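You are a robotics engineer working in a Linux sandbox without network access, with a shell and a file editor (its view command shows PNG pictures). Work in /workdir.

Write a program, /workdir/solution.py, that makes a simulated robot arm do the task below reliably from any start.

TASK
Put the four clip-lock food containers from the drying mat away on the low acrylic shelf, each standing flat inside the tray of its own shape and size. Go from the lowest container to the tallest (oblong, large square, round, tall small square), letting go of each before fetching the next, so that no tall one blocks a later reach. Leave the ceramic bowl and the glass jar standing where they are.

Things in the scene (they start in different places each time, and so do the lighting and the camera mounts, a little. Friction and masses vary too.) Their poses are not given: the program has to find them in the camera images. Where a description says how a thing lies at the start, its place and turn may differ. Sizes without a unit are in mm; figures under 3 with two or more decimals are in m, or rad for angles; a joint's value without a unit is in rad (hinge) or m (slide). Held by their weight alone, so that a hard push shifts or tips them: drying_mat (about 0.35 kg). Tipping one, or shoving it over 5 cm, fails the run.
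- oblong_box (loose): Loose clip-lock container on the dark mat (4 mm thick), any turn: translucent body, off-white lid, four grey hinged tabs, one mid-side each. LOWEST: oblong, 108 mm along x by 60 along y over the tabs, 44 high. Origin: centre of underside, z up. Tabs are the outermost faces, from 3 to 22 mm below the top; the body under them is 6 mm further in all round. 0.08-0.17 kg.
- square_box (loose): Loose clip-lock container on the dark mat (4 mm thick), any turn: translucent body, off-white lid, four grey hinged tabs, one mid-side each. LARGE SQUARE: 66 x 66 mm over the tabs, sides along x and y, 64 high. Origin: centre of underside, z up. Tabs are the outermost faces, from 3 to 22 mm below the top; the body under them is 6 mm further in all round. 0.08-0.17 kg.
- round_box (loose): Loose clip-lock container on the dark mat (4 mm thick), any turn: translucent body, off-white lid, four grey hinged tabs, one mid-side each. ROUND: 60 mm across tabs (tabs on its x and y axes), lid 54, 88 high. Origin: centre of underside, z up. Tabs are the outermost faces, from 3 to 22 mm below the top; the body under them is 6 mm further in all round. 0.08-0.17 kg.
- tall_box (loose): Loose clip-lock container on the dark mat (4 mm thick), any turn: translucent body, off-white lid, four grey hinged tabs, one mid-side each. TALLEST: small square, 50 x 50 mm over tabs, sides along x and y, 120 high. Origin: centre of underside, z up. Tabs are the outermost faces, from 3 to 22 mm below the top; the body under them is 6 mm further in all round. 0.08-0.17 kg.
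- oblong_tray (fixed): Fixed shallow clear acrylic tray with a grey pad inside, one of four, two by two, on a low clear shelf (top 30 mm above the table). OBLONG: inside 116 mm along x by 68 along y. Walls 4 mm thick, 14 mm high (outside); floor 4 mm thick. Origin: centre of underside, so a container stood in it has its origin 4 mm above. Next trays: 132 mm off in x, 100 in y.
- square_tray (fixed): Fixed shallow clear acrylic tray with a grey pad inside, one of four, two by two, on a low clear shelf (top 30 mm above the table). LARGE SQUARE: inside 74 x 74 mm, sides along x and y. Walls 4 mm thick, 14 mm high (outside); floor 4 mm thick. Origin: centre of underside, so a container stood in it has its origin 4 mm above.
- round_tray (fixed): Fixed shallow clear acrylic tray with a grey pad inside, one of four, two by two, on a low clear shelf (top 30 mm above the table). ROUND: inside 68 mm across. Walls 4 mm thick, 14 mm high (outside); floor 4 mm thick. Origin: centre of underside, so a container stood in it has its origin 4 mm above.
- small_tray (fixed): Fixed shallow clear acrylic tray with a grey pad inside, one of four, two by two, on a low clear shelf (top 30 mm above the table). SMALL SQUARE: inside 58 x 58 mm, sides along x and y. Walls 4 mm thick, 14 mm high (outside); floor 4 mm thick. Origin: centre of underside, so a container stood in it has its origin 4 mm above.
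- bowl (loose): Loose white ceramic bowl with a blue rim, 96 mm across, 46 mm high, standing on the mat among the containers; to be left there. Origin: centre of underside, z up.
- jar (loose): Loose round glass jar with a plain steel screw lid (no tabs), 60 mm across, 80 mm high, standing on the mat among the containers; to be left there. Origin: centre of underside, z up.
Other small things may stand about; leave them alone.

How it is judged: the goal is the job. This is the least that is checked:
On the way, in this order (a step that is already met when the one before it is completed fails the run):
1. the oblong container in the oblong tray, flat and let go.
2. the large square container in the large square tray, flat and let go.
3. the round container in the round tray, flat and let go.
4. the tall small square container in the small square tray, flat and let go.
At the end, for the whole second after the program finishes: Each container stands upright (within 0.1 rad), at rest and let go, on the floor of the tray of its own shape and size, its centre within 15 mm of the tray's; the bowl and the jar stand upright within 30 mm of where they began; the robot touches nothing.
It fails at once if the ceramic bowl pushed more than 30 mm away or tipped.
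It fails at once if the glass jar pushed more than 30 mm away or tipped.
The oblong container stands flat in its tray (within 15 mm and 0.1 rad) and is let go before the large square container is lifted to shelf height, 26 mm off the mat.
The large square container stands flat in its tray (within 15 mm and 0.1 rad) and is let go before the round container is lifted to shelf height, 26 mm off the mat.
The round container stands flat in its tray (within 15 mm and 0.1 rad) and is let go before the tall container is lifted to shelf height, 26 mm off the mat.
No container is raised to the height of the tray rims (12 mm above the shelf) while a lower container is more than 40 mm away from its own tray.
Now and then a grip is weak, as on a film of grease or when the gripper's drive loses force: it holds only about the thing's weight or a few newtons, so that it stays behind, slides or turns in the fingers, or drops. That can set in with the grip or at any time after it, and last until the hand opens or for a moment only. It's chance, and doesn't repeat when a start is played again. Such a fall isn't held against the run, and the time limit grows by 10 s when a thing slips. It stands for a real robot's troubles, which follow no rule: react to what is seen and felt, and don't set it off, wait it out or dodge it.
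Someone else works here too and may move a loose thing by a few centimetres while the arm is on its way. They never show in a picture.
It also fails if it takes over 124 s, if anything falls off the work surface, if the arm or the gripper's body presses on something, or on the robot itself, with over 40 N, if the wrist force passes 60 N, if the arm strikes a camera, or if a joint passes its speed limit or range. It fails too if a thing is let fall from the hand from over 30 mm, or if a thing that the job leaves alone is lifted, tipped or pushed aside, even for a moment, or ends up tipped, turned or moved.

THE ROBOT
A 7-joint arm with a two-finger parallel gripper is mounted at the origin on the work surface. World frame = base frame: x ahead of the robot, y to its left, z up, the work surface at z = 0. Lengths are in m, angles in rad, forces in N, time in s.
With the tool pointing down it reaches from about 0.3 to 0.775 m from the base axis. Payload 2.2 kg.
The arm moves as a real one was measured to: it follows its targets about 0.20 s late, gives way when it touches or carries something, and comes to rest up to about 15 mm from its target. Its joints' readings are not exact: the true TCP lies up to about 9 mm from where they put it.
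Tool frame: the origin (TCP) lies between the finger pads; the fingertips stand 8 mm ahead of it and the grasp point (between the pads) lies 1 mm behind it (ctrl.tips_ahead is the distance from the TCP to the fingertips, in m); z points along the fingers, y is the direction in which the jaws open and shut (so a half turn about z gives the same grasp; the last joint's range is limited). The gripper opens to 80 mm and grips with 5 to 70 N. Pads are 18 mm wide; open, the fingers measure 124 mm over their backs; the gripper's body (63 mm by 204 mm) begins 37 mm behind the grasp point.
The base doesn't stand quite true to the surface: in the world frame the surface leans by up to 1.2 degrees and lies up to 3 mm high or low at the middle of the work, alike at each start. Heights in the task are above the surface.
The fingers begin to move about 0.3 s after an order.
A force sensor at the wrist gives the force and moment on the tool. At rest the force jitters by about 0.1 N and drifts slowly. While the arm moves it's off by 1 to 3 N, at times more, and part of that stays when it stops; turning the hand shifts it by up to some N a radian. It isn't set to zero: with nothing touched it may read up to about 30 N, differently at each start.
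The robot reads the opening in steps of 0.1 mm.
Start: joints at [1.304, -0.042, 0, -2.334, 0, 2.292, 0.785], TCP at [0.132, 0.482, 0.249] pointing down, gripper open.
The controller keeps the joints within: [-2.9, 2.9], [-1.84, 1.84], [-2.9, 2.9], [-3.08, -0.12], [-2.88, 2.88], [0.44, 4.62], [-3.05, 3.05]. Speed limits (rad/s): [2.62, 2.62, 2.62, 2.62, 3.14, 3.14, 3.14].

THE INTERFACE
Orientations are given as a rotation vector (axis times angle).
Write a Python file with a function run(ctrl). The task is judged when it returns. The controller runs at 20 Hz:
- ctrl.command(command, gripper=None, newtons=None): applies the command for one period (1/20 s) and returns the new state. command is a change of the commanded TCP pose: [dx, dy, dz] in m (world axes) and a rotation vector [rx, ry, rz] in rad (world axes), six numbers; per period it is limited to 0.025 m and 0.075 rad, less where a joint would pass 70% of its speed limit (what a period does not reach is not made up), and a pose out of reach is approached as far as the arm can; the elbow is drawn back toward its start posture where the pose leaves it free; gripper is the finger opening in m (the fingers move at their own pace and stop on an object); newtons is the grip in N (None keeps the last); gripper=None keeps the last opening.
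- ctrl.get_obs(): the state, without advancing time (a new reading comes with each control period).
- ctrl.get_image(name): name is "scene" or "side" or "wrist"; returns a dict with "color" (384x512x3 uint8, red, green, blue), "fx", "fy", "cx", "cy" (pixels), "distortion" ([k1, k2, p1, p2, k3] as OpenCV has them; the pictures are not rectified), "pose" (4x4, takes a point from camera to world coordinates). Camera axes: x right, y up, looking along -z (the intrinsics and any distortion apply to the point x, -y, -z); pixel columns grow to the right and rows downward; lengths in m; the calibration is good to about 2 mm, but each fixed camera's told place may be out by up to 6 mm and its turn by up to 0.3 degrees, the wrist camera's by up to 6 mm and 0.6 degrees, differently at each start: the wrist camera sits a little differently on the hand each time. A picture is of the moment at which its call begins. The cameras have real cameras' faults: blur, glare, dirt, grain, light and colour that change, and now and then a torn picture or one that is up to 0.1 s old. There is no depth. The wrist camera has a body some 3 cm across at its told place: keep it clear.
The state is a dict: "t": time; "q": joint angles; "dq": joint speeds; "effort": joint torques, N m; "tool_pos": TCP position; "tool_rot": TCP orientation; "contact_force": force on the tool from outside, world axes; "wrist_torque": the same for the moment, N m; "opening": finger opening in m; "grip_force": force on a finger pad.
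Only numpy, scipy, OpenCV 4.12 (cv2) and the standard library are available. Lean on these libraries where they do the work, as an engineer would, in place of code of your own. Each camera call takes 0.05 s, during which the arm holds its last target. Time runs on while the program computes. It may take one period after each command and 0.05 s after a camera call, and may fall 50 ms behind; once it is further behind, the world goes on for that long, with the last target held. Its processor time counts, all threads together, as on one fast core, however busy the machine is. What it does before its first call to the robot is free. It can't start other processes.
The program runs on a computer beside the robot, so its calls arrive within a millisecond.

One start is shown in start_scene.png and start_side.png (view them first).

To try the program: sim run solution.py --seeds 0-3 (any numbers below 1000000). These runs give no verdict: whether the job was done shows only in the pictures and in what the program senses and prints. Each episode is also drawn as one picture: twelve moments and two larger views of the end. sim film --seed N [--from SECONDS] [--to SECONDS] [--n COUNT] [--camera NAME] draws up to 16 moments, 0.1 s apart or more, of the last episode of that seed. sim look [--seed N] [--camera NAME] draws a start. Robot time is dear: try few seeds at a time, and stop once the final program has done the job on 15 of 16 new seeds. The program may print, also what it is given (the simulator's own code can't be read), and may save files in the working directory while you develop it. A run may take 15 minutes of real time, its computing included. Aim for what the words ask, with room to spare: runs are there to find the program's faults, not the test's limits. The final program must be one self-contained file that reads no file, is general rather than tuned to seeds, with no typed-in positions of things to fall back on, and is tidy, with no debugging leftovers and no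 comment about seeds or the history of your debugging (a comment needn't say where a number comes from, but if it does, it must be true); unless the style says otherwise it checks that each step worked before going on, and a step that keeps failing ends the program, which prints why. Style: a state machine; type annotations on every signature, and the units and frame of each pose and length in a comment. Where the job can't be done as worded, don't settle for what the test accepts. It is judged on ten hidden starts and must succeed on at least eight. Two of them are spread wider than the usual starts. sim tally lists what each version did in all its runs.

View /workdir/start_scene.png

View /workdir/start_side.png

```bash
cd /workdir; ls -la; sim --help; sim run --help; sim look --help; sim film --help; nproc; python3 -V; python3 -c "import cv2,scipy,numpy;print(cv2.__version__,scipy.__version__,numpy.__version__)"
```

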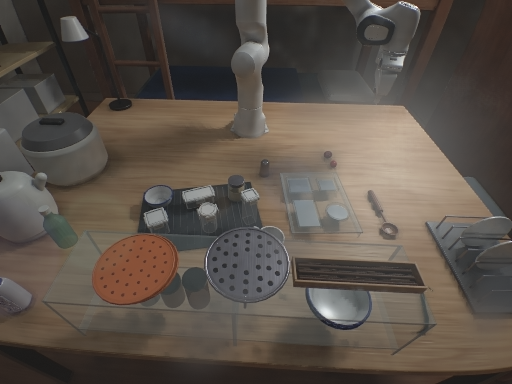

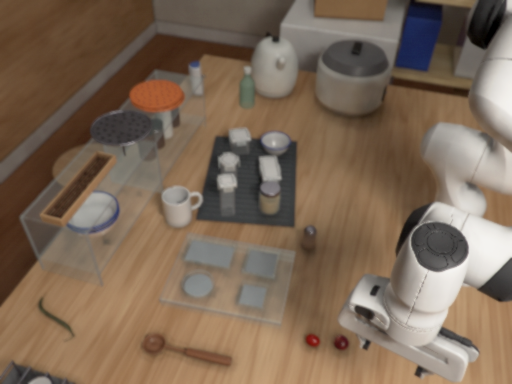

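```text
total 448
drwxr-xr-x  3 agent agent   4096 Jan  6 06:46 .
drwxr-xr-x 23 root  root    4096 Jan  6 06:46 ..
drwxr-xr-x  2 agent agent   4096 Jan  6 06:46 pics
-rw-r--r--  1 agent agent 214673 Jan  1  1970 start_scene.png
-rw-r--r--  1 agent agent 225283 Jan  1  1970 start_side.png
usage: sim [-h] {run,look,film,tally} ...

positional arguments:
  {run,look,film,tally}

options:
  -h, --help            show this help message and exit
usage: sim run [-h] [--seeds SEEDS] [--film] program

positional arguments:
  program

options:
  -h, --help     show this help message and exit
  --seeds SEEDS
  --film
usage: sim look [-h] [--seed SEED] [--camera CAMERA]

options:
  -h, --help       show this help message and exit
  --seed SEED
  --camera CAMERA
usage: sim film [-h] [--seed SEED] [--from START] [--to STOP] [--n N]
                [--camera CAMERA]

options:
  -h, --help       show this help message and exit
  --seed SEED
  --from START
  --to STOP
  --n N
  --camera CAMERA
4
Python 3.13.15
4.12.0 1.16.1 2.3.5
```

```bash
cd /workdir; for s in 0 1 2 3 4 5; do sim look --seed $s; done; sim look --seed 0 --camera wrist; ls pics; sim tally
```

```text
picture: /workdir/pics/look_1.png
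picture: /workdir/pics/look_2.png
picture: /workdir/pics/look_3.png
picture: /workdir/pics/look_4.png
picture: /workdir/pics/look_5.png
picture: /workdir/pics/look_6.png
picture: /workdir/pics/look_7.png
look_1.png
look_2.png
look_3.png
look_4.png
look_5.png
look_6.png
look_7.png
no runs yet
```

```bash
cd /workdir; python3 -c "
import cv2,numpy as np
im=[cv2.imread(f'pics/look_{i}.png') for i in range(1,8)]
print([i.shape for i in im])
cv2.imwrite('m.png',np.vstack([np.hstack(im[0:3]),np.hstack(im[3:6])]))"
```

View /workdir/m.png

View /workdir/pics/look_7.png

```text
[(384, 512, 3), (384, 512, 3), (384, 512, 3), (384, 512, 3), (384, 512, 3), (384, 512, 3), (384, 512, 3)]
```

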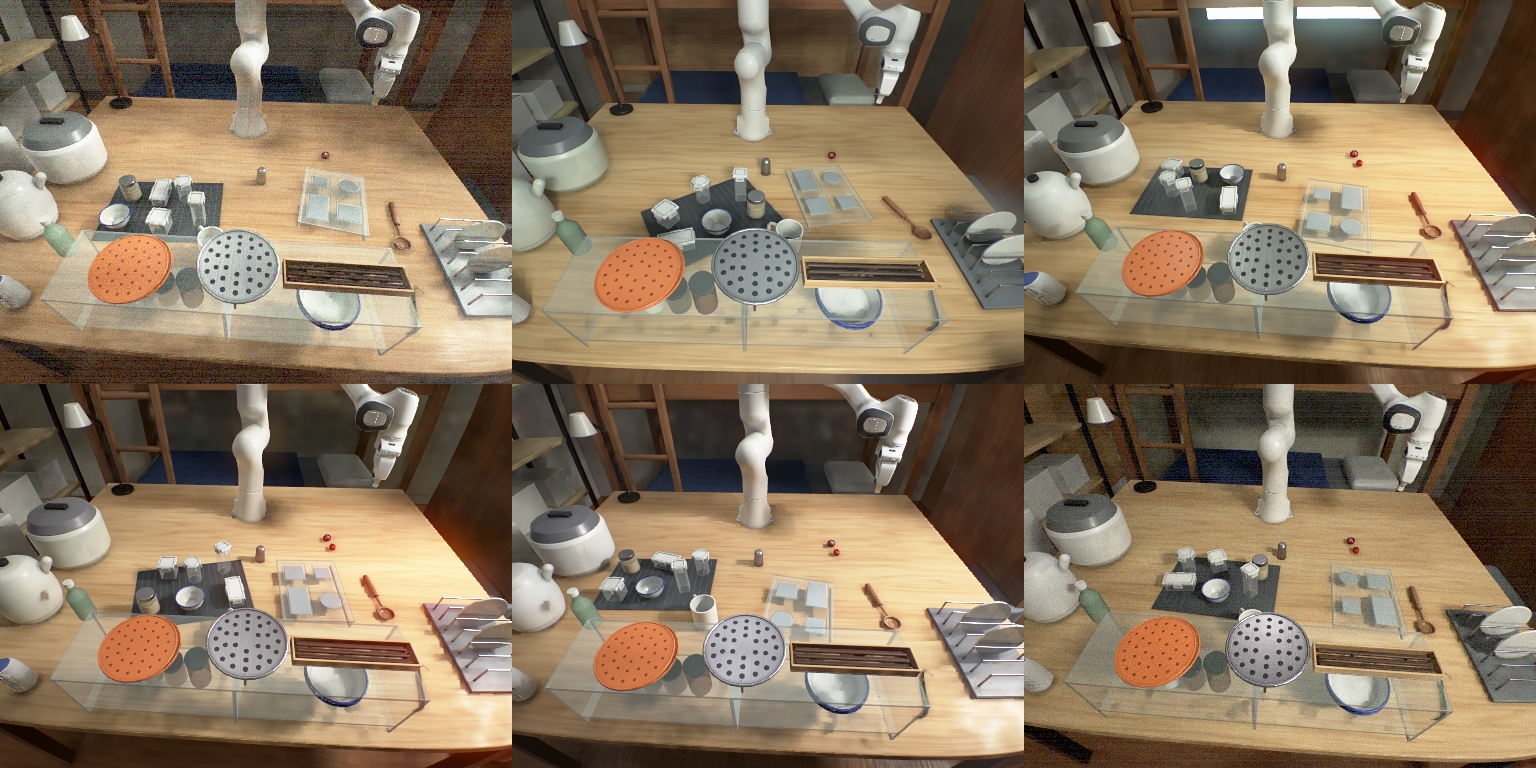

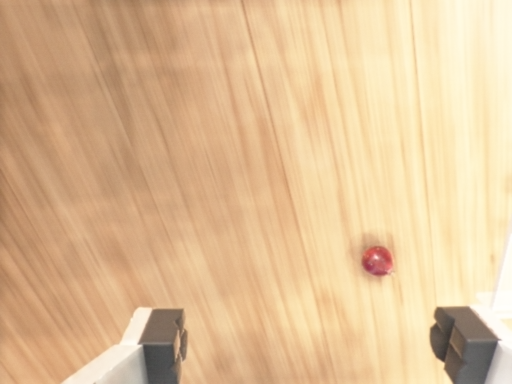

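```bash
cd /workdir; mkdir -p data; cat > ex0.py <<'E'
import numpy as np, pickle, time
from scipy.spatial.transform import Rotation as R
def run(ctrl):
    np.set_printoptions(precision=4,suppress=True,linewidth=150)
    o=ctrl.get_obs(); print(o); print([a for a in dir(ctrl) if a[0]!='_'], ctrl.tips_ahead)
    rec=[]
    def snap(n):
        o=ctrl.get_obs(); im=ctrl.get_image(n); rec.append((n,o,im)); return im
    for n in ['scene','side','wrist']:
        im=snap(n); print(n,{k:v for k,v in im.items() if k!='color'})
    T=np.eye(4);T[:3,:3]=R.from_rotvec(o['tool_rot']).as_matrix();T[:3,3]=o['tool_pos']
    print(T);print(np.linalg.inv(T)@im['pose'])
    p=np.array(o['tool_pos']);r=R.from_rotvec(o['tool_rot'])
    log=[]
    def go(tp,yaw,v=0.3):
        nonlocal p,r
        tr=R.from_euler('z',yaw)*R.from_euler('x',np.pi)
        d=np.array(tp)-p; w=(tr*r.inv()).as_rotvec()
        n=int(max(np.linalg.norm(d)/v,np.linalg.norm(w)/0.7,0.4)*1.5*20)
        s=np.linspace(0,1,n+1); s=s*s*(3-2*s)
        for k in np.diff(s):
            o=ctrl.command(np.r_[d*k,w*k]); p=p+d*k; log.append((p.copy(),o))
        p=np.array(tp,float);r=tr
        for k in range(16):
            o=ctrl.command(np.zeros(6)); log.append((p.copy(),o))
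        print(round(o['t'],2),tp,np.array(o['tool_pos'])-p,(R.from_rotvec(o['tool_rot'])*r.inv()).as_rotvec(),np.array(o['contact_force']),np.array(o['q']))
        snap('wrist');snap('wrist')
    for tp,y in [((.42,.18,.32),0),((.42,.1,.32),0),((.42,-.1,.32),0),((.42,-.2,.32),0),((.42,-.3,.32),0),((.42,-.2,.22),0),((.5,-.2,.22),0),((.42,.16,.2),0),((.42,.16,.14),0)]:
        go(tp,y)
    pickle.dump((rec,log),open(f'data/ex0_{int(time.time()*1000)%10**8}.pk','wb'))
E
sim run ex0.py --seeds 0; ls data
```

```text
seed 0: ran (18.8 s)
  peaks (forces smoothed over 0.04 s; joint_speed as a share of its limit): {'wrist_N': 1.81, 'joint_speed': 0.22}
  printed:
    {'t': 0.0, 'q': array([ 1.3039, -0.0424,  0.0001, -2.334 ,  0.    ,  2.2923,  0.7854]), 'dq': array([-0.003 , -0.0006, -0.0024,  0.0002,  0.0017,  0.004 ,  0.0002]), 'effort': array([ -0.2508, -26.7681,  -0.2852,  20.5537,   0.469 ,   2.219 ,   0.0077]), 'tool_pos': array([0.1319, 0.4824, 0.2496]), 'tool_rot': array([-2.4968, -1.906 , -0.0009]), 'contact_force': array([  5.133 ,   9.813 , -16.4334]), 'wrist_torque': array([ 0.2605, -0.3229, -0.113 ]), 'grip_force': 0.0, 'opening': 0.08046}
    ['MotionError', 'command', 'get_image', 'get_obs', 'tips_ahead'] 0.008
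    scene {'fx': 260.904, 'fy': 259.83200000000005, 'cx': 240.532, 'cy': 197.212, 'distortion': array([ 0.023, -0.038,  0.   ,  0.   ,  0.   ]), 'pose': array([[-0.0675, -0.7034,  0.7076,  1.133 ],
           [ 0.9976, -0.059 ,  0.0365,  0.0325],
           [ 0.0161,  0.7083,  0.7057,  0.676 ],
           [ 0.    ,  0.    ,  0.    ,  1.    ]])}
    side {'fx': 486.6346666666667, 'fy': 486.12266666666665, 'cx': 252.25733333333332, 'cy': 194.01733333333334, 'distortion': array([0., 0., 0., 0., 0.]), 'pose': array([[-0.9526,  0.2244, -0.2057,  0.2382],
           [-0.3038, -0.6597,  0.6874,  0.9089],
           [ 0.0186,  0.7172,  0.6966,  0.9826],
           [ 0.    ,  0.    ,  0.    ,  1.    ]])}
    wrist {'fx': 345.92, 'fy': 345.76, 'cx': 256.3, 'cy': 191.82, 'distortion': array([-0.028 ,  0.0185,  0.    ,  0.    ,  0.    ]), 'pose': array([[ 0.9647,  0.2465,  0.0929,  0.1376],
           [-0.2634,  0.9029,  0.3397,  0.5596],
           [-0.0001, -0.3521,  0.9359,  0.3343],
           [ 0.    ,  0.    ,  0.    ,  1.    ]])}
    [[ 0.2636  0.9646  0.0002  0.1319]
     [ 0.9646 -0.2636  0.0007  0.4824]
     [ 0.0007  0.     -1.      0.2496]
     [ 0.      0.      0.      1.    ]]
    [[ 0.0003  0.9357  0.3528  0.076 ]
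     [ 1.     -0.0003  0.     -0.0148]
     [ 0.0001  0.3528 -0.9357 -0.0846]
     [ 0.      0.      0.      1.    ]]
    3.7 (0.42, 0.18, 0.32) [-0.0028 -0.0018 -0.0035] [ 0.0056 -0.0091  0.015 ] [  6.2613   8.3695 -16.6281] [ 0.6053 -0.2798 -0.1932 -2.4013 -0.0611  2.1362  1.2221]
    5.2 (0.42, 0.1, 0.32) [ 0.006   0.0033 -0.0034] [ 0.0003  0.0034 -0.0144] [  6.1761   7.8799 -16.779 ] [ 0.4258 -0.3194 -0.1791 -2.4361 -0.0642  2.1174  1.089 ]
    7.1 (0.42, -0.1, 0.32) [-0.001   0.0014 -0.0025] [-0.0075  0.0017 -0.01  ] [  6.352    8.6556 -16.3054] [ 0.0558 -0.3551 -0.2694 -2.4596 -0.1173  2.1131  0.6585]
    8.6 (0.42, -0.2, 0.32) [-0.0052  0.0019 -0.0019] [-0.0183  0.0117 -0.0057] [  6.3826   8.1225 -16.4581] [-0.1697 -0.2588 -0.2564 -2.3693 -0.101   2.1131  0.4257]
    10.1 (0.42, -0.3, 0.32) [-0.0038  0.0023 -0.0024] [-0.0205  0.0112 -0.0055] [  6.4179   8.1676 -16.2456] [-0.372  -0.0996 -0.2364 -2.2082 -0.0543  2.113   0.2116]
    11.7 (0.42, -0.2, 0.22) [-0.0001 -0.0016 -0.0021] [-0.0084  0.0239  0.0223] [  6.2028   8.1734 -16.6635] [-0.3682 -0.0748 -0.0748 -2.4629 -0.0339  2.3703  0.3449]
    13.2 (0.5, -0.2, 0.22) [-0.0039 -0.0024 -0.0023] [-0.0209 -0.0038  0.0223] [  6.6943   8.5118 -16.2652] [-0.3665  0.1017 -0.0169 -2.2482 -0.0229  2.3614  0.396 ]
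    15.9 (0.42, 0.16, 0.2) [ 0.0019 -0.0026 -0.0006] [-0.0133  0.0157  0.018 ] [  6.6083   8.4204 -16.7416] [ 0.1168 -0.0816  0.2438 -2.5264  0.0192  2.4278  1.1124]
    17.4 (0.42, 0.16, 0.14) [-0.003  -0.0017 -0.0012] [0.0067 0.021  0.0057] [  6.3292   8.0952 -16.2861] [ 0.2071  0.0553  0.1517 -2.5681  0.0102  2.6054  1.1296]
seed 0 drawn, picture: /workdir/pics/film_1_0.png
1 run
ex0_18069119.pk
```

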